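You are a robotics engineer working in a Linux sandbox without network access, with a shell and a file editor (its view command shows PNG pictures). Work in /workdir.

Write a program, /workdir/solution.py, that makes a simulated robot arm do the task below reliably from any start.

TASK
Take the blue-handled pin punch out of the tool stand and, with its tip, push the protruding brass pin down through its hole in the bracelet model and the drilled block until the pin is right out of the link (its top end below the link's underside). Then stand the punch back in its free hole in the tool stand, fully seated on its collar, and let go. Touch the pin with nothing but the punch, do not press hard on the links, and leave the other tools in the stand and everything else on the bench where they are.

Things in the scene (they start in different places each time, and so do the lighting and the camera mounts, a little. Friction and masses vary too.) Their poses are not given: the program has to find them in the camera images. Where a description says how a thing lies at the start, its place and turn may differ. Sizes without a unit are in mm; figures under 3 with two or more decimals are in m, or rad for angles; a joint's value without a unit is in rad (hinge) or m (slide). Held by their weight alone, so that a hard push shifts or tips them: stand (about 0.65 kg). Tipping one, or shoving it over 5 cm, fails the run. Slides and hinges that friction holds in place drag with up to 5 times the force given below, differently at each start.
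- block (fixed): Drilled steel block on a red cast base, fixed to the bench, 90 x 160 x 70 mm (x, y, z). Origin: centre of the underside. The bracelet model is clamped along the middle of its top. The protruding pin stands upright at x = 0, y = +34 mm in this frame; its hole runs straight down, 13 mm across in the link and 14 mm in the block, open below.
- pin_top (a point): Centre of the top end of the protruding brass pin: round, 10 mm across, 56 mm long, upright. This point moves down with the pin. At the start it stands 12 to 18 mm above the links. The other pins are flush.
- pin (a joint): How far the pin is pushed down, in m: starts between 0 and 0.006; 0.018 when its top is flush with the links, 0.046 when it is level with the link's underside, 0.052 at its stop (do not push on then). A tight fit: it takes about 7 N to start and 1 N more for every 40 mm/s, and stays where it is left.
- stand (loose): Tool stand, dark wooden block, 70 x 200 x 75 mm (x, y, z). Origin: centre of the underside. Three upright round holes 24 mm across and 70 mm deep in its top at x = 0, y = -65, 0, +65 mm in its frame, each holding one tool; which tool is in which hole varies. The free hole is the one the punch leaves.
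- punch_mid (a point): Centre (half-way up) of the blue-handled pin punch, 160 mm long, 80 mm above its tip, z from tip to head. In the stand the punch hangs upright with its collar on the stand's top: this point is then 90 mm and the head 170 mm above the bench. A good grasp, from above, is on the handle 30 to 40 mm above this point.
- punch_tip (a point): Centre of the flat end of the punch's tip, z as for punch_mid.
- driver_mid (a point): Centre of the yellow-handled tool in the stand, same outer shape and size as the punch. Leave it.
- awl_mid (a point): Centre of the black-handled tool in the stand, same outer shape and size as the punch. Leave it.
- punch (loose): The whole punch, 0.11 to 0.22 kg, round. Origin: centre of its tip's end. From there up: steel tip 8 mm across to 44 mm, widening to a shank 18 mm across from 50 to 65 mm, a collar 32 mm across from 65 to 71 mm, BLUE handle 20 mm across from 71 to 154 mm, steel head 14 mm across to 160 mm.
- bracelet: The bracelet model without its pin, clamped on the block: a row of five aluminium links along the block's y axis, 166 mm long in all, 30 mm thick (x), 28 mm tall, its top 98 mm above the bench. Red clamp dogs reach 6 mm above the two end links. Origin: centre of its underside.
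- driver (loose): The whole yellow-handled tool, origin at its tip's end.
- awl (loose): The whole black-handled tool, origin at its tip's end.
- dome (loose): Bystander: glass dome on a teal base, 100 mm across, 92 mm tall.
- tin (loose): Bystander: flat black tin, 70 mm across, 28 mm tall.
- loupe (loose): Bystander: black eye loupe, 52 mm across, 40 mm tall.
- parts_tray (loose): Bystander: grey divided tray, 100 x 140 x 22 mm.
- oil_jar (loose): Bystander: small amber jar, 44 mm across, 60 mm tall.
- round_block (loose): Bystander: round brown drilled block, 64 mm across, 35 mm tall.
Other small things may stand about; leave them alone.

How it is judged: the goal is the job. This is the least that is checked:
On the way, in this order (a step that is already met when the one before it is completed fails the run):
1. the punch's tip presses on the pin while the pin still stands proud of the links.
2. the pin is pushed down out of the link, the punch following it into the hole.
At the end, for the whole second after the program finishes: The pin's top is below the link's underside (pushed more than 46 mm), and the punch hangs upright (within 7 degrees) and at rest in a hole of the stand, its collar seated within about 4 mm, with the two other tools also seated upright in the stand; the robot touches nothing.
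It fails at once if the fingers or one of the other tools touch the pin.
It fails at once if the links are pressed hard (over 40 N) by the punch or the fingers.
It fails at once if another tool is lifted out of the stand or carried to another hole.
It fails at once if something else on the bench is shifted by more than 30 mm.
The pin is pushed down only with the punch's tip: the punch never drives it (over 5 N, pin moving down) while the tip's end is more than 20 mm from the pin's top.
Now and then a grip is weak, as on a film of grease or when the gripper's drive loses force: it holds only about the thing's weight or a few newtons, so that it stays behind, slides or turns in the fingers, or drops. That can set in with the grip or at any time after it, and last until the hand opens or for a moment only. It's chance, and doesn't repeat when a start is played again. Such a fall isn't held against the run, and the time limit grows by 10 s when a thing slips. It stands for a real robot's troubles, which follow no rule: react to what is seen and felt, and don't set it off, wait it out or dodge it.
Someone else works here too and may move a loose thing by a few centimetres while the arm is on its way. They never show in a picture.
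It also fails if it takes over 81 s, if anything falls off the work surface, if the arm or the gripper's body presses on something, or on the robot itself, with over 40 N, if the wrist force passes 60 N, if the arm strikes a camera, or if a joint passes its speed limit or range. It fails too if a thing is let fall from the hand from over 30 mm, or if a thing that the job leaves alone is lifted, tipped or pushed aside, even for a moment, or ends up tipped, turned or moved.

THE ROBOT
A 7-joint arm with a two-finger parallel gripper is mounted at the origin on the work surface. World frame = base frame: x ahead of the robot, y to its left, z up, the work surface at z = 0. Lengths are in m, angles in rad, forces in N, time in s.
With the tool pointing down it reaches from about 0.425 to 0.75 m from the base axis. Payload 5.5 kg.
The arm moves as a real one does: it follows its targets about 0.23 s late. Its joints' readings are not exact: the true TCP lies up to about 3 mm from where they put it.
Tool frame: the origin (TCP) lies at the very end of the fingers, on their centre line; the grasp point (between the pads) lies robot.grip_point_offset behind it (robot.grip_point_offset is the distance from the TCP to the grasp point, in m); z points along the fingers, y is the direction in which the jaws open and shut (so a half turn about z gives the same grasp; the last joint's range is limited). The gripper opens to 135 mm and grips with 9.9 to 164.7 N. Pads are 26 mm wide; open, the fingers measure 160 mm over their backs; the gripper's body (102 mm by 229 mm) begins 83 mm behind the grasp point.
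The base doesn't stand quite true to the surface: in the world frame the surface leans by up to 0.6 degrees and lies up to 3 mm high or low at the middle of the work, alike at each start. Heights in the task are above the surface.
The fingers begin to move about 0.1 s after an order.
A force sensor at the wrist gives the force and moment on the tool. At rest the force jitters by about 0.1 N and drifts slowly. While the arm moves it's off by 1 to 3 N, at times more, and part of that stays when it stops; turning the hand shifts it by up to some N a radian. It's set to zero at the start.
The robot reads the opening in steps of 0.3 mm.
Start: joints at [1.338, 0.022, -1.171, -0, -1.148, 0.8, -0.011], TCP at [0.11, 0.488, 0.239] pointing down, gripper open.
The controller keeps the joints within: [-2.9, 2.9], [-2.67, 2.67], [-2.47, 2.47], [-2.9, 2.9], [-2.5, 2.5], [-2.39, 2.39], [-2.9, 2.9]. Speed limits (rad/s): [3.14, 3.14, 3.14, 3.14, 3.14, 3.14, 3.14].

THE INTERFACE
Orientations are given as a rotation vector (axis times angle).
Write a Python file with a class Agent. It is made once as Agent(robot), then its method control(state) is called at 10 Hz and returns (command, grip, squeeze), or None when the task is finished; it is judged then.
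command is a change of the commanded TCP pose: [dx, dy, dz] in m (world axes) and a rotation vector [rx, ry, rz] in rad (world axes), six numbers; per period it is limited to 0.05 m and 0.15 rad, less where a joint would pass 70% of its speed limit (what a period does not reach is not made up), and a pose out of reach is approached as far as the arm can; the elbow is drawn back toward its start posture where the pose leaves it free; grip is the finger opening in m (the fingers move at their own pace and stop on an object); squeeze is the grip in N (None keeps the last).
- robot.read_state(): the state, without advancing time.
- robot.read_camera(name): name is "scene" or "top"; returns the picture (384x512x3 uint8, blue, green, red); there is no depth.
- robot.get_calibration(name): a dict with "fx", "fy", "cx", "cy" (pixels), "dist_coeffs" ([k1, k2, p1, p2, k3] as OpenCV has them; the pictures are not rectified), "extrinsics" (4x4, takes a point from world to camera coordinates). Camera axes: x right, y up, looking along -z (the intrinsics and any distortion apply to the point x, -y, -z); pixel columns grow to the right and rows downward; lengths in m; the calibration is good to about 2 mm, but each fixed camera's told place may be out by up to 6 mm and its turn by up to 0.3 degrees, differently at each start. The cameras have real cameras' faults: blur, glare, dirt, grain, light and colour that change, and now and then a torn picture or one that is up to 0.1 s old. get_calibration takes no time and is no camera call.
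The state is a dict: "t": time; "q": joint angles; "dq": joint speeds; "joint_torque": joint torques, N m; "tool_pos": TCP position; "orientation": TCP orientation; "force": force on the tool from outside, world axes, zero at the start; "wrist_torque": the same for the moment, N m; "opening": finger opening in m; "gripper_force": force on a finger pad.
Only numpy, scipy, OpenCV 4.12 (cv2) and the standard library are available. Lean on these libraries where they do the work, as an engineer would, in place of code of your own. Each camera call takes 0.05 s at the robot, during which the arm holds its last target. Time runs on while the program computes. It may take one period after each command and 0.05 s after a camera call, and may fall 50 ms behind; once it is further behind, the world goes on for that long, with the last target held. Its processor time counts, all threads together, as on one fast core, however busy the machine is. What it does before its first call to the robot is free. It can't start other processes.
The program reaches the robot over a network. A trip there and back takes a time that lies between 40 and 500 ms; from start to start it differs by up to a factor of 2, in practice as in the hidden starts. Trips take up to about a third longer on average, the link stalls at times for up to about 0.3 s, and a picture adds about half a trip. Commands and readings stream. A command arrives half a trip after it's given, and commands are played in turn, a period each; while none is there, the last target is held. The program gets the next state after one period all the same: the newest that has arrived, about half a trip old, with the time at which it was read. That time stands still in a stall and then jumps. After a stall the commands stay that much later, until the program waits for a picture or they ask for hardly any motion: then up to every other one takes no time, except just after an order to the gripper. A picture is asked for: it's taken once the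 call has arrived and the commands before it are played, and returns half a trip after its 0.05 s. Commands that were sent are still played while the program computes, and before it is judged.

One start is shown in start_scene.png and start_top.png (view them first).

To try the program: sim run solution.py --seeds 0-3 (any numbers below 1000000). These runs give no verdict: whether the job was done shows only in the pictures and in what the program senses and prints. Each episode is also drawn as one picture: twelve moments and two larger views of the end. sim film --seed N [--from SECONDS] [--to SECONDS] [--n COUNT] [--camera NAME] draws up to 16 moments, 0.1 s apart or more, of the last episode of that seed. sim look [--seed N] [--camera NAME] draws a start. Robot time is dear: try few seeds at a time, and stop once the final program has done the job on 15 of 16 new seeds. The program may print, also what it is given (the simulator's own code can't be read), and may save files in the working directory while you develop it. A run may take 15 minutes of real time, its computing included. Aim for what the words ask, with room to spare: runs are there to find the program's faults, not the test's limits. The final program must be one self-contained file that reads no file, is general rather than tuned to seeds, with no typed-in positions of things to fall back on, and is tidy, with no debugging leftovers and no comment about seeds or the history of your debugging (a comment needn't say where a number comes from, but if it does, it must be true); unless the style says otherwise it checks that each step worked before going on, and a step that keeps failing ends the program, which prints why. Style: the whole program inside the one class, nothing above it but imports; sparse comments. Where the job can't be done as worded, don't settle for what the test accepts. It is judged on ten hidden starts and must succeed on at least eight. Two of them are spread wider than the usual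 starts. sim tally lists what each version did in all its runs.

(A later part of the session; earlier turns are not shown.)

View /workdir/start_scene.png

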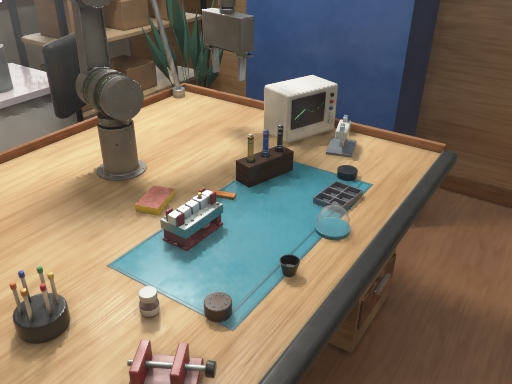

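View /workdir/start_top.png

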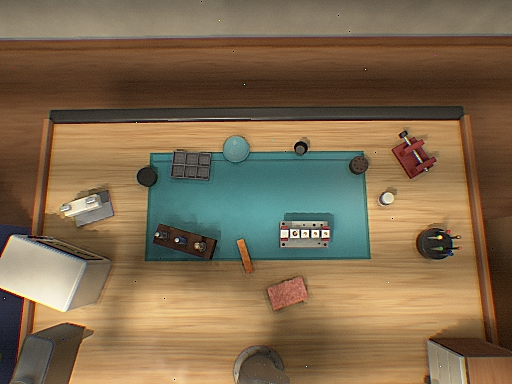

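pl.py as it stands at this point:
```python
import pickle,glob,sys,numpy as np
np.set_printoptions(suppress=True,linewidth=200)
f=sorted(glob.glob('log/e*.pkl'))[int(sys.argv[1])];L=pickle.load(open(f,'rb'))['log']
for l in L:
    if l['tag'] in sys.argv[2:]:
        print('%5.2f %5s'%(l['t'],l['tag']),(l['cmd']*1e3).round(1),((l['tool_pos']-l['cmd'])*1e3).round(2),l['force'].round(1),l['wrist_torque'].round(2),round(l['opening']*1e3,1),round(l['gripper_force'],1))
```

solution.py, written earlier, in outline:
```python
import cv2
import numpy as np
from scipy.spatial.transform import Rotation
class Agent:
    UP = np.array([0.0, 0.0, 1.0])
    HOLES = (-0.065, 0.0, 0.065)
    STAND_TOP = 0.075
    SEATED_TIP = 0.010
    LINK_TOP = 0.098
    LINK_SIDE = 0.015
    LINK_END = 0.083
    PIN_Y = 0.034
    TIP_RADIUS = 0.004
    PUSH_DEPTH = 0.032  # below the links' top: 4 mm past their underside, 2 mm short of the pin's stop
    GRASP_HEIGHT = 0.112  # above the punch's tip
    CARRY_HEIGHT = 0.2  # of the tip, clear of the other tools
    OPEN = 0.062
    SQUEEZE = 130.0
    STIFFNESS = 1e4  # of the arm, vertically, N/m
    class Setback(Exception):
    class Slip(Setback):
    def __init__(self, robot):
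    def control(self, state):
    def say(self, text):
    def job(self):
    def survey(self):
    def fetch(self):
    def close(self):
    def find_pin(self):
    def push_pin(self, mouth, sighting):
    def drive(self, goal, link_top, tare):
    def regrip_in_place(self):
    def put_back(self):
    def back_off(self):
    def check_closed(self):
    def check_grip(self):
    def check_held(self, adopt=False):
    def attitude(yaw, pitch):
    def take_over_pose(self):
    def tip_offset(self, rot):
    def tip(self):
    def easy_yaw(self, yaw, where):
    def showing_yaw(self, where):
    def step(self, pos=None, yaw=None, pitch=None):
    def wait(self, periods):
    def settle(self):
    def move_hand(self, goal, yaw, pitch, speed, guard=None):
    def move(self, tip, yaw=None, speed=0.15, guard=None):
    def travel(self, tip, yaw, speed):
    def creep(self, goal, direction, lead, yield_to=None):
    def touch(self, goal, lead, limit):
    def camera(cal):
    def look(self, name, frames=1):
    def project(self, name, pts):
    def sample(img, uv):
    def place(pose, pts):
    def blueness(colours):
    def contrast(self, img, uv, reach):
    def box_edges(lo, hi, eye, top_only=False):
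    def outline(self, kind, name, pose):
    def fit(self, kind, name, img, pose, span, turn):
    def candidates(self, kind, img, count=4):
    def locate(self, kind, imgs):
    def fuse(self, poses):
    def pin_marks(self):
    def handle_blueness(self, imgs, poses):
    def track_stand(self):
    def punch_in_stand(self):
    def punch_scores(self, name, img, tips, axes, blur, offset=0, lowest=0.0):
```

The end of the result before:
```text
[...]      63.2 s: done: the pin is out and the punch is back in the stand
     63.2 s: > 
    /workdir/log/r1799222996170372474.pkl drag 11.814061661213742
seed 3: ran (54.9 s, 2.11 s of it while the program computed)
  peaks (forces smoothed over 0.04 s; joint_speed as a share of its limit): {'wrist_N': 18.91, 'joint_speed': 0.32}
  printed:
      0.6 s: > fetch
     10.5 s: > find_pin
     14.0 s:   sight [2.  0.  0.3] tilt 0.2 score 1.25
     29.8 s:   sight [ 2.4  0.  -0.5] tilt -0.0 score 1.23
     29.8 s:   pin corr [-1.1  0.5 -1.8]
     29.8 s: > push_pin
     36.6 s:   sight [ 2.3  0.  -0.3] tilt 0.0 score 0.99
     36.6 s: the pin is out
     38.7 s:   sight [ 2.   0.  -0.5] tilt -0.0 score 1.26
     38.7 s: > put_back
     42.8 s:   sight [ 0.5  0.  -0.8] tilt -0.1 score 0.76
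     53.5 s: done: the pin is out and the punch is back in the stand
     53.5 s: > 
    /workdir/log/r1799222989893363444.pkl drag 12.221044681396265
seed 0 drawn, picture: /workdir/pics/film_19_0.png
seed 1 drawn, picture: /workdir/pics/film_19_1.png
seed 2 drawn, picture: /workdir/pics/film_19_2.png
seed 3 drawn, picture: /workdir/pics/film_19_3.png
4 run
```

```bash
cd /workdir; cat > vr.py <<'E'
import pickle,glob,sys,cv2,numpy as np,itertools
from solution import Agent
np.set_printoptions(suppress=True,linewidth=200)
class R:
    def __init__(s,d):s.d=d
    def get_calibration(s,n):return s.d['cal'][n]
def files(args):
    F=sorted(glob.glob('log/r*.pkl'))
    return [F[int(a)] if len(a)<4 else [f for f in F if a in f][0] for a in args]
if __name__=='__main__':
  rows=[]
  for f in files(sys.argv[1:]):
    d=pickle.load(open(f,'rb'));v=Agent(R(d));row=[]
    print(f,' '.join('%s:%.1f'%(k.split('/',1)[-1].replace('move/move_hand','mv'),len(list(g))/10) for k,g in itertools.groupby(d['log'],lambda l:l['tag'])))
    for p in d['pics']:
        if 'punch' not in p: continue
        tip,ax=p['punch'];o=np.round(v.project('scene',tip+.06*ax)-[25,45]).astype(int)
        im=cv2.resize(cv2.getRectSubPix(p['img'],(50,90),(o[0]+24.5,o[1]+44.5)),None,fx=5,fy=5,interpolation=cv2.INTER_CUBIC)
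        for z in(0,.044,.068,.16):
            q=np.round((v.project('scene',tip+z*ax)+p['off']-o+.5)*5-.5).astype(int);cv2.circle(im,tuple(map(int,q)),2,(0,255,0),-1)
        cv2.putText(im,'%.1f'%p['st']['t'],(3,15),0,.6,(0,0,255),2);row.append(im)
    row=(row+[np.zeros((450,250,3),np.uint8)]*8)[:8];rows.append(np.hstack(row))
  cv2.imwrite('a.png',np.vstack(rows))
E
python3 vr.py 0 1 2 3
```

View /workdir/a.png

```text
log/r1799222989893363444.pkl travel/mv:2.3 travel/settle/wait:0.2 travel/settle:0.3 mv:1.2 settle/wait:0.2 settle:0.3 close:0.5 close/wait:0.2 touch/settle/wait:0.2 touch:0.4 mv:1.5 settle/wait:0.2 settle:0.3 find_pin/travel/mv:2.6 find_pin/travel/settle/wait:0.2 find_pin/travel/settle:0.3 find_pin/mv:1.0 find_pin/touch/settle/wait:0.2 find_pin/touch/settle:0.3 find_pin/touch:2.8 find_pin/mv:1.9 find_pin/touch/settle/wait:0.2 find_pin/touch/settle:0.3 find_pin/touch:2.6 find_pin/mv:1.0 find_pin/touch/settle/wait:0.2 find_pin/touch/settle:0.3 find_pin/touch:3.2 find_pin/mv:0.8 find_pin/settle/wait:0.2 find_pin/settle:0.3 drive:6.2 settle/wait:0.2 mv:1.4 settle/wait:0.2 settle:0.2 travel/mv:3.0 travel/settle/wait:0.2 travel/settle:0.1 mv:1.3 settle/wait:0.2 settle:0.2 put_back:6.4 wait:0.9 back_off/move_hand:0.8 back_off/settle/wait:0.2 back_off/settle:0.3 :0.1
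log/r1799222996128293244.pkl travel/mv:2.7 travel/settle/wait:0.2 travel/settle:0.4 mv:1.2 settle/wait:0.2 settle:0.6 close:0.6 close/wait:0.2 touch/settle/wait:0.2 touch:0.9 mv:1.5 settle/wait:0.2 settle:0.5 find_pin/travel/mv:2.2 find_pin/travel/settle/wait:0.2 find_pin/travel/settle:0.4 find_pin/mv:1.0 find_pin/touch/settle/wait:0.2 find_pin/touch/settle:0.3 find_pin/touch:1.8 find_pin/mv:1.9 find_pin/touch/settle/wait:0.2 find_pin/touch/settle:0.3 find_pin/touch:3.0 find_pin/mv:1.0 find_pin/touch/settle/wait:0.2 find_pin/touch/settle:0.5 find_pin/touch:3.3 find_pin/mv:0.8 find_pin/settle/wait:0.2 find_pin/settle:0.3 drive:7.9 settle/wait:0.2 settle:1.5 mv:1.4 settle/wait:0.2 settle:0.2 travel/mv:2.6 travel/settle/wait:0.2 travel/settle:0.1 mv:1.3 settle/wait:0.2 settle:0.4 put_back:7.7 wait:0.9 back_off/move_hand:0.8 back_off/settle/wait:0.2 back_off/settle:0.4 :0.1
log/r1799222996170372474.pkl travel/mv:4.0 travel/settle/wait:0.2 travel/settle:0.5 mv:1.2 settle/wait:0.2 settle:0.6 close:0.6 close/wait:0.2 touch/settle/wait:0.2 touch:0.8 mv:1.5 settle/wait:0.2 settle:0.4 find_pin/travel/mv:3.2 find_pin/travel/settle/wait:0.2 find_pin/travel/settle:0.5 find_pin/mv:1.0 find_pin/touch/settle/wait:0.2 find_pin/touch/settle:0.5 find_pin/touch:3.1 find_pin/mv:1.9 find_pin/touch/settle/wait:0.2 find_pin/touch/settle:0.4 find_pin/touch:2.8 find_pin/mv:1.0 find_pin/touch/settle/wait:0.2 find_pin/touch/settle:0.4 find_pin/touch:2.5 find_pin/mv:0.8 find_pin/settle/wait:0.2 find_pin/settle:0.4 drive:8.4 settle/wait:0.2 mv:1.4 settle/wait:0.2 settle:0.2 travel/mv:3.9 travel/settle/wait:0.2 mv:1.3 settle/wait:0.2 settle:0.3 put_back:7.3 wait:0.9 back_off/move_hand:0.8 back_off/settle/wait:0.2 back_off/settle:0.4 :0.1
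log/r1799223010316644652.pkl travel/mv:4.3 travel/settle/wait:0.2 travel/settle:0.4 mv:1.2 settle/wait:0.2 settle:0.4 close:0.6 close/wait:0.2 touch/settle/wait:0.2 touch:0.6 mv:1.5 settle/wait:0.2 settle:0.3 find_pin/travel/mv:3.6 find_pin/travel/settle/wait:0.2 find_pin/travel/settle:0.4 move_hand:0.7 settle/wait:0.2 settle:0.4 travel/mv:3.2 travel/settle/wait:0.2 travel/settle:0.2 mv:1.4 settle/wait:0.2 settle:0.3 put_back:7.6 wait:0.9 back_off/move_hand:0.8 back_off/settle/wait:0.2 back_off/settle:0.4 travel/mv:0.2 travel/settle/wait:0.2 travel/settle:0.4 mv:1.2 settle/wait:0.2 settle:0.4 close:0.5 close/wait:0.2 touch/settle/wait:0.2 touch:0.6 mv:1.5 settle/wait:0.2 settle:0.3 find_pin/travel/mv:3.6 find_pin/travel/settle/wait:0.2 find_pin/travel/settle:0.4 find_pin/mv:1.0 find_pin/touch/settle/wait:0.2 find_pin/touch/settle:0.2 find_pin/touch:2.8 find_pin/mv:1.9 find_pin/touch/settle/wait:0.2 find_pin/touch/settle:0.3 find_pin/touch:3.2 find_pin/mv:1.0 find_pin/touch/settle/wait:0.2 find_pin/touch/settle:0.3 find_pin/touch:1.9 find_pin/mv:0.8 find_pin/settle/wait:0.2 find_pin/settle:0.3 drive:7.9 settle/wait:0.2 mv:1.4 settle/wait:0.2 settle:0.2 travel/mv:3.8 travel/settle/wait:0.2 travel/settle:0.1
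```

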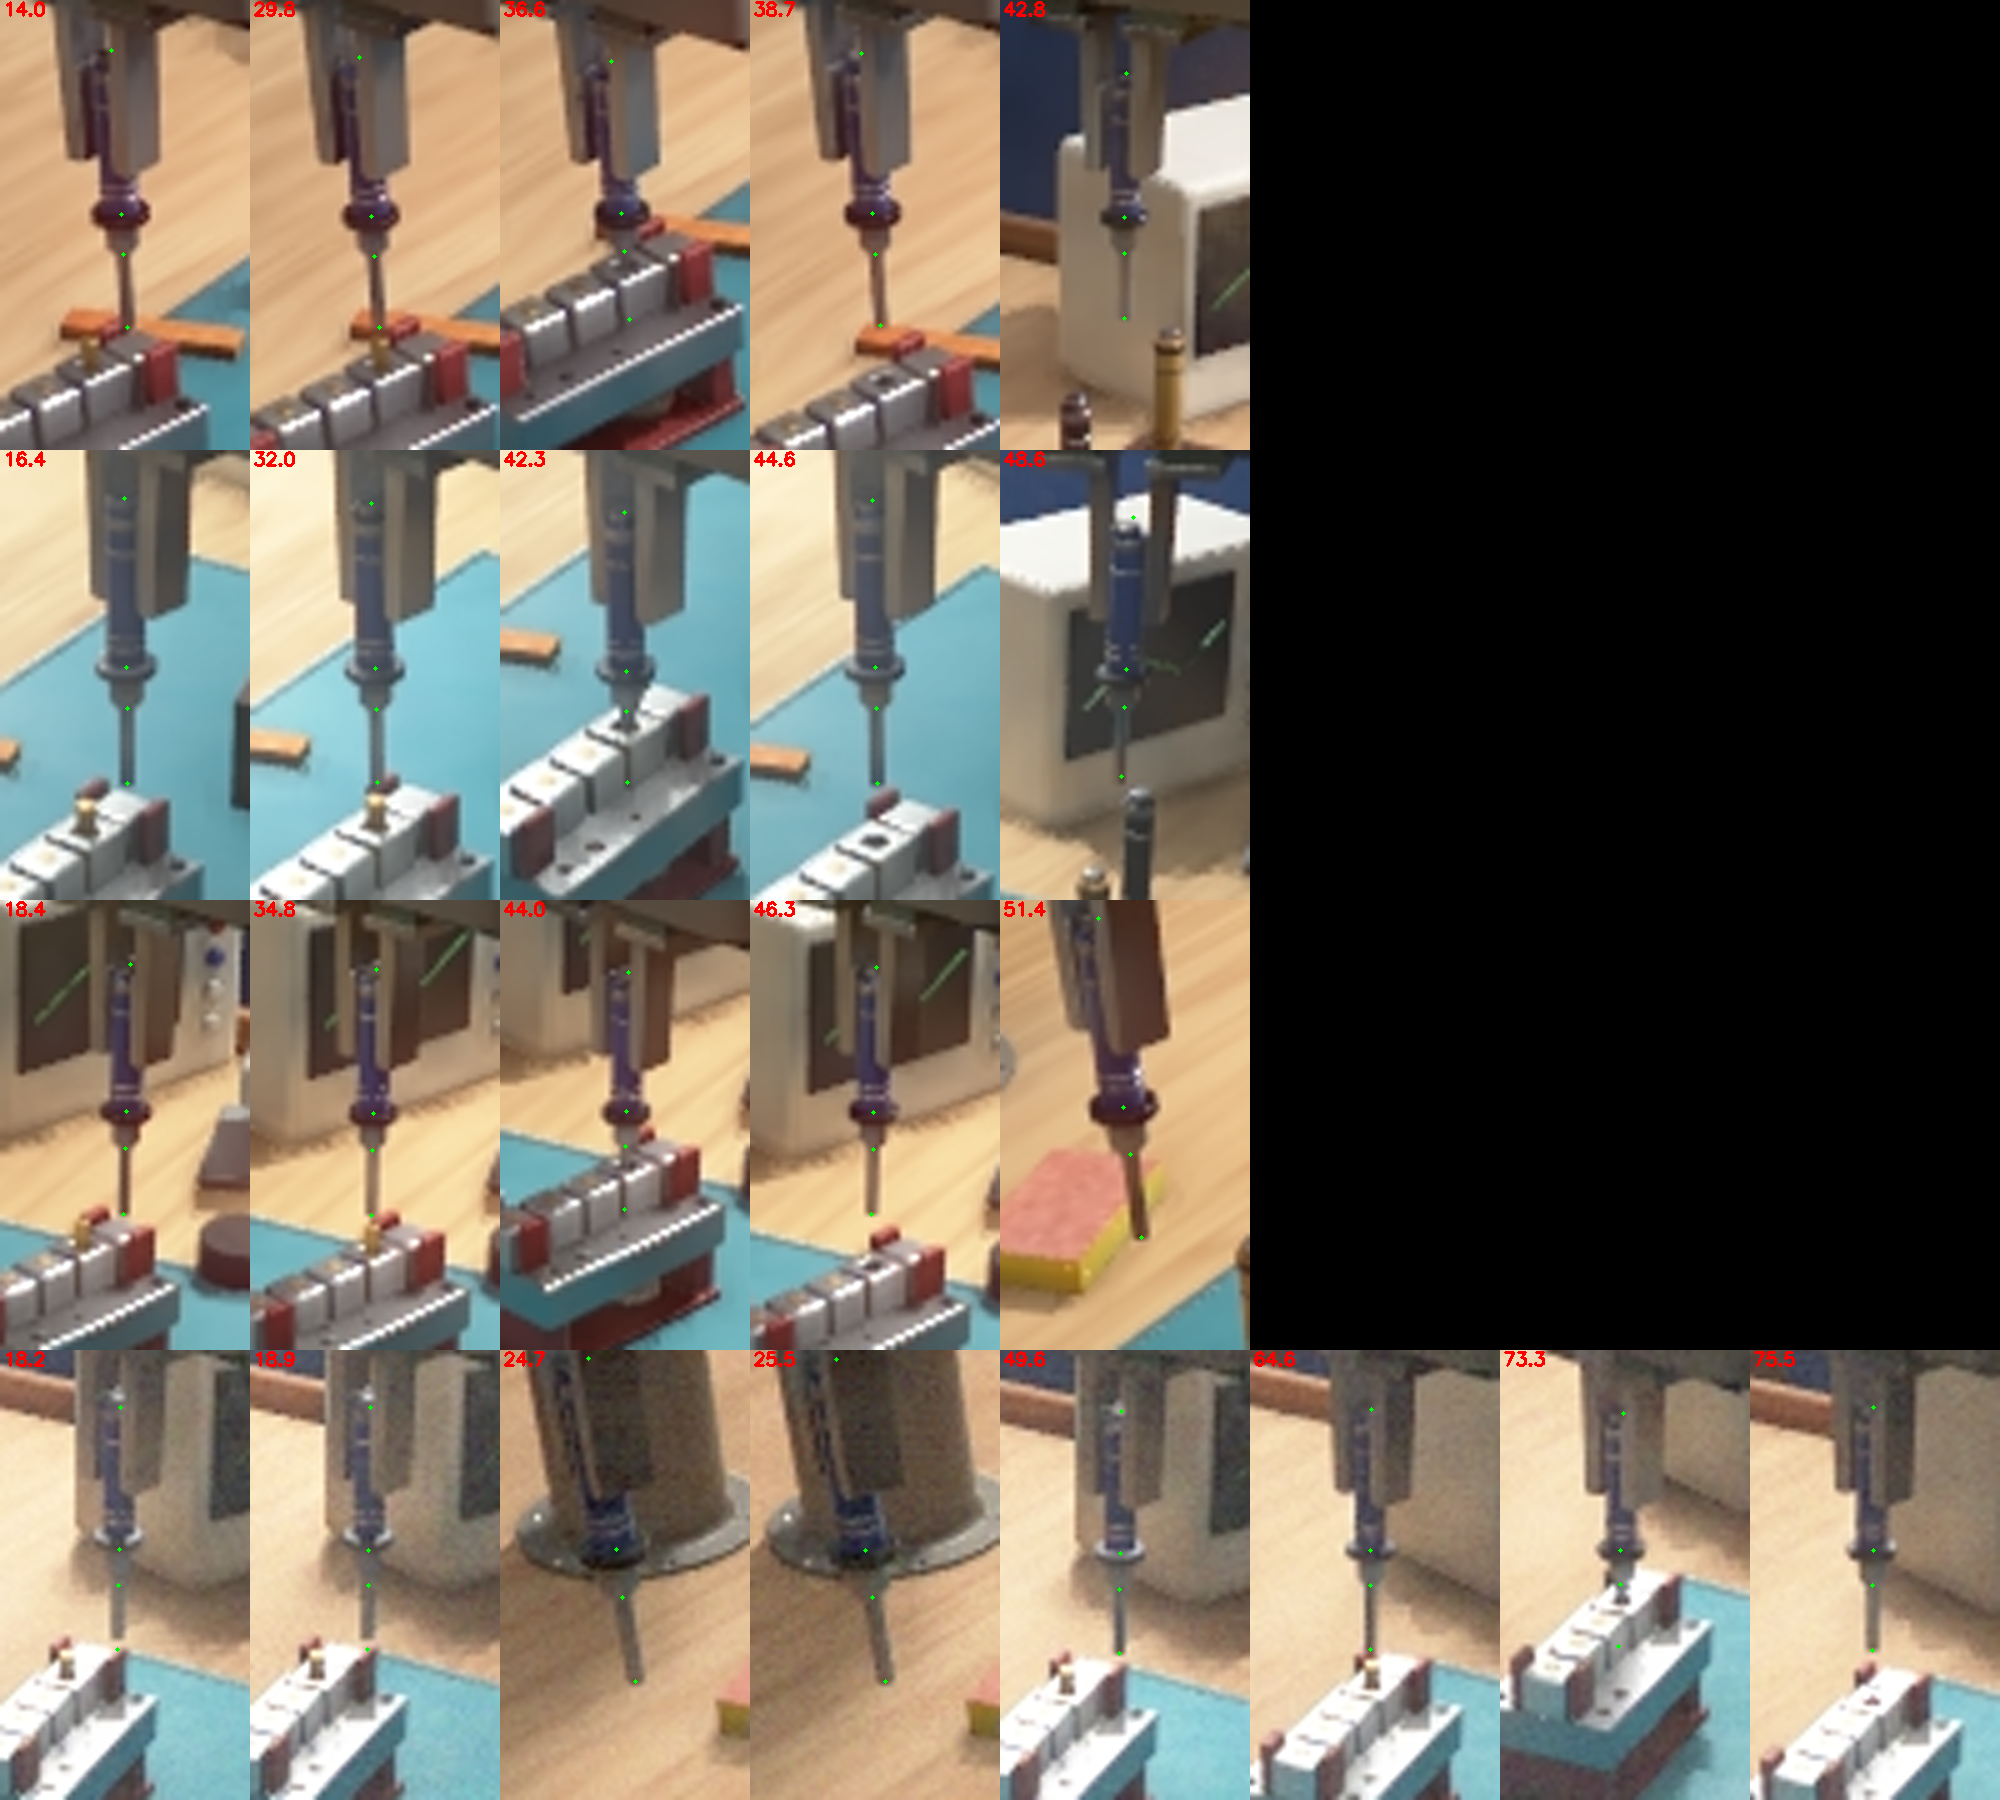

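```bash
cd /workdir; cat > pl.py <<'E'
from vr import *
L=pickle.load(open(files(sys.argv[1:2])[0],'rb'))['log']
a,b=map(float,sys.argv[2:4]);n=int(sys.argv[4]) if len(sys.argv)>4 else 1
for l in L[::n]:
    if a<=l['t']<=b: print('%5.2f %-14s'%(l['t'],l['tag'][-14:]),(l['tool_pos']*1e3).round(1),((l['cmd']-l['tool_pos'])*1e3).round(1),l['force'].round(1),round(l['opening']*1e3,1),round(l['gripper_force']))
E
cat > pk.py <<'E'
from vr import *
for f in files(sys.argv[1:]):
    L=pickle.load(open(f,'rb'))['log'];o=[]
    for i,l in enumerate(L[:-8]):
        if l['tag'].endswith('touch') and not L[i+1]['tag'].endswith('touch'):
            F=np.array([x['force'] for x in L[i:i+9]]);o.append(np.linalg.norm(F-L[i-4]['force'],axis=1).max().round(1))
    P=np.array([x['force'] for x in L if x['tag']=='put_back' or x['tag']=='put_back/wait' or 'insert' in x['tag']]+[[0,0,0]]);D=np.array([x['force'] for x in L if 'drive' in x['tag']]+[[0,0,0]])
    print(f[-10:],'touch',np.array(o),'drive',abs(D).max(0).round(1),'insert',abs(P).max(0).round(1))
E
python3 pk.py 0 1 2 3; python3 pl.py 1 50 60 2; python3 pl.py 1 32 42 2;python3 pl.py 1 7.5 11
```

```text
363444.pkl touch [18.5  5.8 12.3 13.8] drive [ 2.2  2.1 11. ] insert [ 2.9  1.6 18.7]
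293244.pkl touch [14.5  6.7  8.5 12.7] drive [ 2.6  1.2 11.4] insert [ 4.7  1.  26.7]
372474.pkl touch [13.7  8.8  6.7 11.5] drive [ 2.   1.8 10.8] insert [ 3.4  2.3 19.8]
644652.pkl touch [13.4 22.2  6.4 12.4 15. ] drive [2.  1.1 6.9] insert [ 1.3  3.7 22.6]
50.17 ut_back/settle [590.6 203.5 193.3] [ 0.4 -2.7 -9.5] [ 0.7  0.5 -1.5] 18.7 130
50.38 ut_back/settle [590.8 202.6 186. ] [ 0.2 -1.8 -2.2] [ 0.6  0.4 -0.8] 18.7 130
50.58 put_back       [591.1 201.8 184.9] [-0.  -1.1 -1.8] [ 0.4  0.4 -0.9] 18.7 130
51.23 put_back       [590.7 201.4 184.5] [ 0.4 -0.8 -2.8] [ 0.4  0.3 -0.6] 18.7 130
51.42 put_back       [591.  201.4 184.5] [ 0.1 -1.  -3.5] [ 0.6  0.9 -0.8] 18.7 130
51.63 put_back       [592.  201.  184.4] [-1.  -0.7 -3.5] [ 0.5  0.4 -0.9] 18.7 130
51.82 put_back       [591.8 200.8 183.4] [-1.1 -0.5 -3.4] [ 0.5  0.4 -1. ] 18.7 130
52.02 put_back       [591.5 200.3 182.5] [-1.   0.1 -3.5] [ 0.1  0.3 -0.8] 18.7 130
52.23 put_back       [591.2 200.2 181.5] [-0.7  0.3 -3.5] [ 0.4  0.3 -0.9] 18.7 130
52.40 put_back       [591.  200.1 180.5] [-0.6  0.5 -3.5] [ 0.6  0.5 -0.8] 18.7 130
52.63 put_back       [590.9 200.1 179.4] [-0.5  0.7 -3.5] [ 0.3  0.1 -0.7] 18.7 130
52.83 put_back       [590.9 200.1 178.5] [-0.5  0.8 -3.5] [ 0.5  0.5 -0.9] 18.7 130
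53.02 put_back       [591.  200.1 177.5] [-0.5  0.9 -3.5] [ 0.2  0.5 -0.9] 18.7 130
53.20 put_back       [591.  200.1 176.4] [-0.5  1.  -3.4] [ 0.4  0.5 -1.1] 18.7 130
53.42 put_back       [591.  200.1 175. ] [-0.5  1.2 -3.4] [ 0.3  0.5 -0.7] 18.7 130
53.62 put_back       [591.  200.1 174.1] [-0.5  1.3 -3.5] [ 0.3  0.5 -0.9] 18.7 130
53.83 put_back       [590.9 200.5 172.8] [-0.4  0.9 -3.5] [ 0.3  0.6 -0.9] 18.7 130
54.03 put_back       [590.7 201.2 171.6] [-0.2  0.2 -6.1] [ 0.3  0.3 -0.8] 18.7 130
54.23 put_back       [590.7 201.4 170.4] [ -0.2  -0.  -11.3] [ 0.2  0.6 -0.7] 18.7 130
54.40 put_back       [590.7 201.4 168.6] [ -0.2  -0.  -15.9] [ 0.6  0.1 -0.4] 18.7 130
54.60 put_back       [590.6 201.4 163.2] [ -0.1   0.  -16. ] [ 0.1  0.3 -0.9] 18.7 130
54.83 put_back       [590.3 201.3 156. ] [  0.2   0.1 -15.2] [ 0.5  0.1 -0.7] 18.7 130
55.02 put_back       [590.1 201.2 150. ] [  0.4   0.2 -15.5] [ 0.5  0.7 -0.4] 18.7 130
55.23 put_back       [589.8 201.1 143.8] [  0.7   0.3 -12. ] [ 0.6  0.5 -1.2] 18.7 130
55.41 put_back       [589.4 201.1 138.5] [ 1.1  0.3 -6.7] [ 0.3 -0.2 -0.3] 18.7 130
55.63 put_back       [590.1 202.  133.8] [ 0.4 -0.6 -4. ] [ 0.4  0.6 -1.2] 18.7 130
55.83 put_back       [590.4 202.1 132.9] [ 0.1 -0.7 -5. ] [ 0.4  0.5 -0.8] 18.7 130
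56.03 put_back       [590.6 202.1 131.7] [-0.1 -0.8 -5. ] [ 0.3  0.5 -0.7] 18.7 130
56.23 put_back       [590.4 202.1 129.3] [ 0.1 -0.7 -4.6] [ 0.6  0.3 -0.9] 18.7 130
56.42 put_back       [590.5 202.1 127.9] [ 0.  -0.7 -5. ] [ 0.4  0.4 -0.9] 18.7 130
56.62 put_back       [590.4 202.1 126.3] [ 0.1 -0.7 -5. ] [ 0.4  0.3 -1. ] 18.7 130
56.83 put_back       [590.3 202.1 124.2] [ 0.2 -0.7 -5. ] [ 0.3  0.5 -0.7] 18.7 130
57.03 put_back       [590.6 202.1 122.6] [-0.1 -0.8 -5. ] [ 0.3  0.5 -0.7] 18.7 130
57.23 put_back       [590.6 202.2 120.8] [-0.1 -0.8 -5. ] [ 0.4  0.8 -1.3] 18.7 130
57.42 put_back       [590.5 202.1 119.1] [-0.  -0.8 -5. ] [ 0.5  0.6 -0.8] 18.7 130
57.62 put_back       [590.4 202.1 117.3] [ 0.1 -0.7 -5. ] [ 0.2  0.5 -0.7] 18.7 130
57.80 put_back       [590.3 202.  115.7] [ 0.2 -0.7 -4.3] [ 0.6  0.6 -0.8] 18.7 130
58.02 put_back       [590.7 202.2 113.8] [-0.2 -0.8 -3.4] [ 0.4  0.6 -0.9] 18.7 130
58.23 put_back       [590.6 202.1 112.3] [-0.1 -0.8 -3.2] [ 0.2  0.6 -1. ] 18.7 130
58.43 put_back       [590.6 202.1 111.5] [-0.1 -0.8 -3.5] [ 0.4  0.4 -0.8] 18.7 130
58.62 put_back       [590.6 202.1 110.8] [-0.1 -0.8  0. ] [-1.2  0.8  9.7] 18.7 130
58.82 put_back/wait  [590.6 202.2 110.7] [-0.1 -0.8  0.1] [-3.7  1.  23.1] 18.4 130
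59.03 put_back/wait  [590.6 202.2 110.7] [-0.1 -0.8  0.1] [-4.6  0.8 26.7] 18.4 130
59.15 put_back/wait  [590.6 202.2 110.7] [-0.1 -0.8  0.1] [-4.5  0.9 26.6] 18.4 130
59.42 put_back/wait  [590.5 202.1 110.4] [-0.  -0.8  0.4] [-0.7  0.2  0.3] 34.1 0
59.62 _off/move_hand [590.6 202.1 110.4] [-0.1 -0.8  3.9] [0.5 0.5 0.4] 51.5 0
59.83 _off/move_hand [590.8 201.4 110.4] [-0.3  0.  28.2] [0.5 0.5 0.1] 51.8 0
32.28 push_pin/drive [ 617.5 -110.4  221.3] [-0.3 -0.9 -2.7] [ 0.   0.2 -1.1] 18.7 130
32.49 push_pin/drive [ 617.5 -110.5  221.3] [-0.4 -1.1 -3.5] [-0.1  0.3 -1. ] 18.7 130
32.69 push_pin/drive [ 617.5 -110.6  221.3] [-0.4 -1.  -3.5] [-0.1 -0.  -1. ] 18.7 130
32.89 push_pin/drive [ 616.5 -110.6  219.8] [ 0.7 -1.2 -2.9] [ 0.1  0.4 -0.8] 18.7 130
33.09 push_pin/drive [ 616.7 -110.8  218. ] [ 0.8 -1.1 -2.5] [-0.  -0.2 -1.1] 18.7 130
33.29 push_pin/drive [ 616.9 -111.   216.9] [ 0.7 -1.  -2.7] [ 0.2 -0.  -0.8] 18.7 130
33.49 push_pin/drive [ 617.2 -111.1  215.6] [ 0.5 -0.9 -2.9] [-0.2  0.2 -1. ] 18.7 130
33.68 push_pin/drive [ 617.6 -111.6  214.3] [ 0.  -0.4 -3. ] [ 0.1  0.1 -0.8] 18.7 130
33.88 push_pin/drive [ 617.7 -112.   212.9] [-0.   0.1 -3.1] [-1.   0.1  5.4] 18.7 130
34.09 push_pin/drive [ 617.7 -112.   212.7] [-0.1  0.  -4.7] [-2.1  0.8 10.9] 18.4 130
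34.27 push_pin/drive [ 617.7 -112.   211.5] [-0.1  0.  -5.3] [-2.4  0.9 11.2] 18.4 130
34.48 push_pin/drive [ 617.7 -112.   209.9] [-0.3  0.1 -6.2] [-2.   0.9 11. ] 18.4 130
34.68 push_pin/drive [ 617.8 -112.   208.2] [-0.4  0.1 -6.2] [-2.3  0.6 11.1] 18.4 130
34.87 push_pin/drive [ 617.9 -112.1  206.2] [-0.6  0.1 -6.2] [-1.9  0.5 10.7] 18.4 130
35.08 push_pin/drive [ 618.  -112.1  204.1] [-0.8  0.1 -6.2] [-2.2  0.5 10.9] 18.4 130
35.27 push_pin/drive [ 618.1 -112.1  202.3] [-0.9  0.1 -6.2] [-2.5  0.7 11.1] 18.4 130
35.48 push_pin/drive [ 618.2 -112.1  200.2] [-1.1  0.1 -4.1] [-2.3  0.7 11.3] 18.4 130
35.69 push_pin/drive [ 618.3 -112.1  198.2] [-1.3  0.2 -3.5] [-2.3  0.6 11.1] 18.4 130
35.88 push_pin/drive [ 618.3 -112.1  197.5] [-1.4  0.2 -3.7] [-2.4  0.7 11. ] 18.4 130
36.07 push_pin/drive [ 618.4 -112.2  196.7] [-1.6  0.2 -3.7] [-2.4  0.7 11. ] 18.4 130
36.28 push_pin/drive [ 618.5 -112.2  195.5] [-1.8  0.2 -3.7] [-2.5  0.7 10.8] 18.4 130
36.49 push_pin/drive [ 618.6 -112.2  194.6] [-1.9  0.2 -4.5] [-2.   0.5 11.1] 18.4 130
36.69 push_pin/drive [ 618.7 -112.2  193.6] [-2.1  0.2 -5.9] [-2.5  0.3 11.1] 18.4 130
36.88 push_pin/drive [ 618.8 -112.2  192.4] [-2.3  0.3 -6.2] [-2.6  0.2 11. ] 18.4 130
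37.08 push_pin/drive [ 618.8 -112.2  190.4] [-2.4  0.3 -6.2] [-2.2  0.4 11.2] 18.4 130
37.27 push_pin/drive [ 618.9 -112.3  188.5] [-2.6  0.3 -6.2] [-2.   0.6 11.2] 18.4 130
37.49 push_pin/drive [ 619.  -112.3  186.6] [-2.7  0.3 -6.2] [-2.2  0.7 11. ] 18.4 130
37.68 push_pin/drive [ 619.  -112.3  184.7] [-2.8  0.3 -6.2] [-2.3  0.8 11. ] 18.4 130
37.86 push_pin/drive [ 619.  -112.3  183.1] [-2.9  0.3 -6.2] [-2.3  0.7 11.1] 18.4 130
38.08 push_pin/drive [ 619.1 -112.3  181. ] [-3.1  0.3 -6.2] [-2.6  0.7 10.8] 18.4 130
38.28 push_pin/drive [ 619.1 -112.3  179.3] [-3.2  0.3 -6.2] [-1.9  0.5 11.1] 18.4 130
38.48 push_pin/drive [ 619.1 -112.3  177.4] [-3.3  0.3 -6.2] [-2.4  0.7 11. ] 18.4 130
38.67 push_pin/drive [ 619.2 -112.3  175.6] [-3.4  0.3 -6.2] [-2.2  0.8 11. ] 18.4 130
38.89 push_pin/drive [ 619.3 -112.3  173.7] [-3.5  0.3 -6.2] [-1.9  0.5 10.8] 18.4 130
39.08 push_pin/drive [ 619.3 -112.3  171.9] [-3.6  0.3 -6.2] [-2.5  0.9 10.9] 18.4 130
39.29 push_pin/drive [ 619.2 -112.3  170. ] [-3.5  0.3 -6.2] [-1.9  0.8 11. ] 18.4 130
39.48 push_pin/drive [ 619.1 -112.3  168.3] [-3.5  0.3 -5.7] [-1.7  0.9 11. ] 18.4 130
39.67 push_pin/drive [ 619.1 -112.3  166.6] [-3.5  0.3 -4. ] [-1.5  0.9 11.1] 18.7 130
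39.85 push_pin/drive [ 619.1 -112.3  165. ] [-3.5  0.3  0. ] [-1.7  0.8 10.8] 18.7 130
40.09 in/settle/wait [ 619.1 -112.3  164.3] [-3.5  0.3  0.8] [-1.9  0.9 10.7] 18.4 130
40.27 ush_pin/settle [ 619.1 -112.3  164.3] [-3.4  0.3  0.8] [-0.4  0.4 10.8] 18.4 130
40.48 ush_pin/settle [ 619.  -112.3  164.3] [-3.4  0.3  0.8] [ 0.1  0.5 10.7] 18.7 130
40.66 ush_pin/settle [ 619.  -112.3  164.3] [-3.4  0.3  0.8] [ 0.   0.4 10.6] 18.7 130
40.87 ush_pin/settle [ 619.  -112.3  164.3] [-3.4  0.3  0.8] [ 0.1  0.3 10.6] 18.7 130
41.08 ush_pin/settle [ 619.  -112.3  164.3] [-3.4  0.3  0.8] [ 0.2  0.4 10.6] 18.7 130
41.29 ush_pin/settle [ 619.  -112.3  164.3] [-3.4  0.3  0.8] [ 0.1  0.5 10.7] 18.7 130
41.46 ush_pin/settle [ 619.  -112.3  164.3] [-3.4  0.3  0.8] [ 0.1  0.4 10.9] 18.7 130
41.69 move/move_hand [ 618.9 -112.2  164.2] [-3.2  0.3  1.6] [ 1.6  0.2 10.7] 18.7 130
 7.51 fetch/settle   [590.6 202.7 114.6] [-0.5 -0.7 -4.1] [0.2 0.3 0.2] 62.1 0
 7.59 fetch/settle   [590.7 202.7 114.1] [-0.6 -0.7 -3.6] [ 0.3  0.5 -0. ] 62.1 0
 7.70 fetch/settle   [590.8 202.7 113.8] [-0.7 -0.7 -3.3] [0.5 0.4 0.1] 62.1 0
 7.78 fetch/settle   [590.9 202.7 113.3] [-0.7 -0.7 -2.8] [0.2 0.2 0.1] 62.1 0
 7.90 fetch/close    [590.8 202.7 112.3] [-0.6 -0.7 -1.8] [0.4 0.5 0.1] 62.1 0
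 8.49 fetch/close    [590.8 202.7 111. ] [-0.6 -0.7 -0.5] [0.6 0.6 0.1] 62.1 0
 8.60 fetch/close    [590.8 202.7 111. ] [-0.6 -0.7 -0.5] [0.4 0.6 0.1] 62.1 0
 8.69 fetch/close    [590.8 202.7 111. ] [-0.6 -0.7 -0.5] [0.4 0.5 0.2] 59.6 0
 8.80 fetch/close    [590.8 202.7 110.9] [-0.6 -0.7 -0.4] [0.3 0.5 0. ] 41.9 0
 8.90 fetch/close    [590.8 202.7 110.9] [-0.7 -0.7 -0.4] [0.9 0.7 0.3] 21.9 0
 8.98 tch/close/wait [590.6 202.6 110.9] [-0.4 -0.6 -0.4] [1.1 0.9 3.5] 18.7 130
 9.11 tch/close/wait [590.5 202.6 110.8] [-0.4 -0.6 -0.3] [2.1 1.  5.3] 18.7 130
 9.20 ch/settle/wait [590.5 202.6 110.8] [-0.3 -0.6 -0.3] [2.1 1.2 6.6] 18.7 130
 9.80 ch/settle/wait [590.5 202.6 110.8] [-0.3 -0.6 -0.3] [2.1 1.2 9.6] 18.7 130
 9.88 fetch/touch    [590.5 202.6 110.8] [-0.3 -0.6 -0.8] [2.2 1.2 9.7] 18.7 130
10.01 fetch/touch    [590.5 202.6 110.8] [-0.3 -0.5 -1.3] [2.2 1.2 9.7] 18.7 130
10.07 fetch/touch    [590.5 202.6 110.8] [-0.3 -0.4 -1.8] [ 2.3  1.1 10. ] 18.7 130
10.20 fetch/touch    [590.5 202.6 110.8] [-0.2 -0.4 -2.3] [ 2.1  1.  11. ] 18.7 130
10.30 fetch/touch    [590.5 202.6 110.8] [-0.2 -0.3 -2.8] [ 1.5  1.  11.7] 18.7 130
10.40 fetch/touch    [590.5 202.6 110.8] [-0.3 -0.4 -2.8] [ 0.9  0.9 12.8] 18.7 130
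10.50 fetch/touch    [590.5 202.6 110.8] [-0.3 -0.5 -2.8] [ 0.   0.5 14.1] 18.7 130
10.61 fetch/touch    [590.6 202.6 110.8] [-0.4 -0.6 -2.9] [-0.8  0.4 15.4] 18.7 130
10.71 fetch/touch    [590.6 202.6 110.8] [-0.3 -0.6  1.9] [-1.5  0.1 16.7] 18.7 130
10.79 move/move_hand [590.6 202.6 110.7] [-0.3 -0.6  4. ] [-1.9 -0.1 17.8] 18.7 130
10.90 move/move_hand [590.6 202.6 110.7] [-0.3 -0.5 10. ] [-2.2 -0.1 19.1] 18.7 130
10.99 move/move_hand [590.6 202.6 110.7] [-0.3 -0.5 19.9] [-1.6 -0.  19.5] 18.7 130
```

```bash
cd /workdir; cat > ts.py <<'E'
from vr import *
from scipy.spatial.transform import Rotation
import time
class A(Agent):
    W=(1,.6,0);
    def look(s,n,frames=1): return s.img
    def punch_scores(self, name, img, tips, axes, blur, offset=0, lowest=0.0):
        sides = [((2, 4), (22, 4)), ((22, 4), (42, 4)), ((44, 4), (50, 9)), ((50, 9), (59, 9)),
                 ((64, 16), (72, 16)), ((78, 10), (96, 10))]
        ends = [((h0, s * r0, 0), (h1, s * r1, 0))[::s] for (h0, r0), (h1, r1) in sides for s in (-1, 1)]
        ends += [((0, -4, 2), (0, 4, 2))]*self.T
        ends += [((h, s * r, f * d),(h, s * 15, f * 6))[::s*f] for h, f, r, d in ((65, 1, 9, 13), (71, -1, 11, 12)) for s in (-1, 1)]
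        model = np.array([np.linspace(a, b, 4) for a, b in ends if a[0] >= lowest * 1000]) / 1000
        side = np.cross(axes, self.cams[name]["eye"] - tips)
        side /= np.linalg.norm(side, axis=1, keepdims=True)
        frames = np.stack([axes, side, np.cross(side, axes)], axis=1)
        pixels = lambda pts: self.project(name, tips[:, None] + pts @ frames) + np.float32(offset)
        soft = cv2.GaussianBlur(img, None, blur)
        uv=pixels(model.reshape(-1, 3)).reshape(len(tips), -1, 4, 2)
        along = uv[:, :, -1] - uv[:, :, 0]
        length = np.hypot(along[..., 0], along[..., 1]) + 1e-6
        normal = (along[..., ::-1] * np.float32([blur, -blur]) / length[..., None])[:, :, None]
        w=np.minimum(length/self.LW,1)
        step=(self.sample(soft, uv + normal) - self.sample(soft, uv - normal)).mean(2)
        edges=(np.log1p(np.linalg.norm(step,axis=2)/.25)*w).sum(1)/w.sum(1)
        d=cv2.GaussianBlur(img-self.bg,None,blur); d-=np.median(d[::8,::8],axis=(0,1))
        m=np.log1p(np.linalg.norm(d,axis=2)/.25)
        sg=((self.sample(m, uv + normal) - self.sample(m, uv - normal))[...,0].mean(2)*w).sum(1)/w.sum(1)*self.S
        blue = self.blueness(self.sample(soft, pixels(np.outer([38, 44, 50, 72, 78, 84, 90], [0.001, 0, 0]))))
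        return self.W[0]*edges + self.W[1] * np.clip(blue[:, 3:].mean(axis=1) - blue[:, :3].mean(axis=1), -0.5, 0.5)+self.W[2]*sg
D=[pickle.load(open(f,'rb')) for f in sorted(glob.glob('log/r*.pkl'))]
f=lambda im:np.log(im.astype(np.float32)+40)
for W,T,LW,S in[((1,.6,0),1,6,1),((1,.6,0),2,2,1),((1,.3,0),2,2,1),((1,.3,1),2,2,1),((1,.3,1),2,2,-1),((0,.3,1),2,2,1),((0,.3,1),2,2,-1)]:
    print(W,T,LW,S)
    for d in D:
        v=A(R(d));v.W,v.T,v.LW,v.S=W,T,LW,S;v.bg=f(d['pics'][0]['img']);o=[]
        for p in d['pics']:
            if 'punch' not in p: continue
            v.img=f(p['img']);v.state=p['st'];v.pixel_offset=p['off']
            s,t=v.sight_punch(buried=p['st']['tool_pos'][2]<.18,with_tilt=True);o.append('%5.1f/%4.1f(%.1f)'%(s[2]*1e3,np.degrees(t),v.sighted[3]))
        print('   ',*o)
E
python3 ts.py
```

```text
(1, 0.6, 0) 1 6 1
Traceback (most recent call last):
  File "/workdir/ts.py", line 40, in <module>
    s,t=v.sight_punch(buried=p['st']['tool_pos'][2]<.18,with_tilt=True);o.append('%5.1f/%4.1f(%.1f)'%(s[2]*1e3,np.degrees(t),v.sighted[3]))
        ~~~~~~~~~~~~~^^^^^^^^^^^^^^^^^^^^^^^^^^^^^^^^^^^^^^^^^^^^^^^^^^
  File "/workdir/solution.py", line 608, in sight_punch
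    pivot = self.state["tool_pos"] - self.robot.grip_point_offset * rot.apply(self.UP)
                                     ^^^^^^^^^^^^^^^^^^^^^^^^^^^^
AttributeError: 'R' object has no attribute 'grip_point_offset'
```

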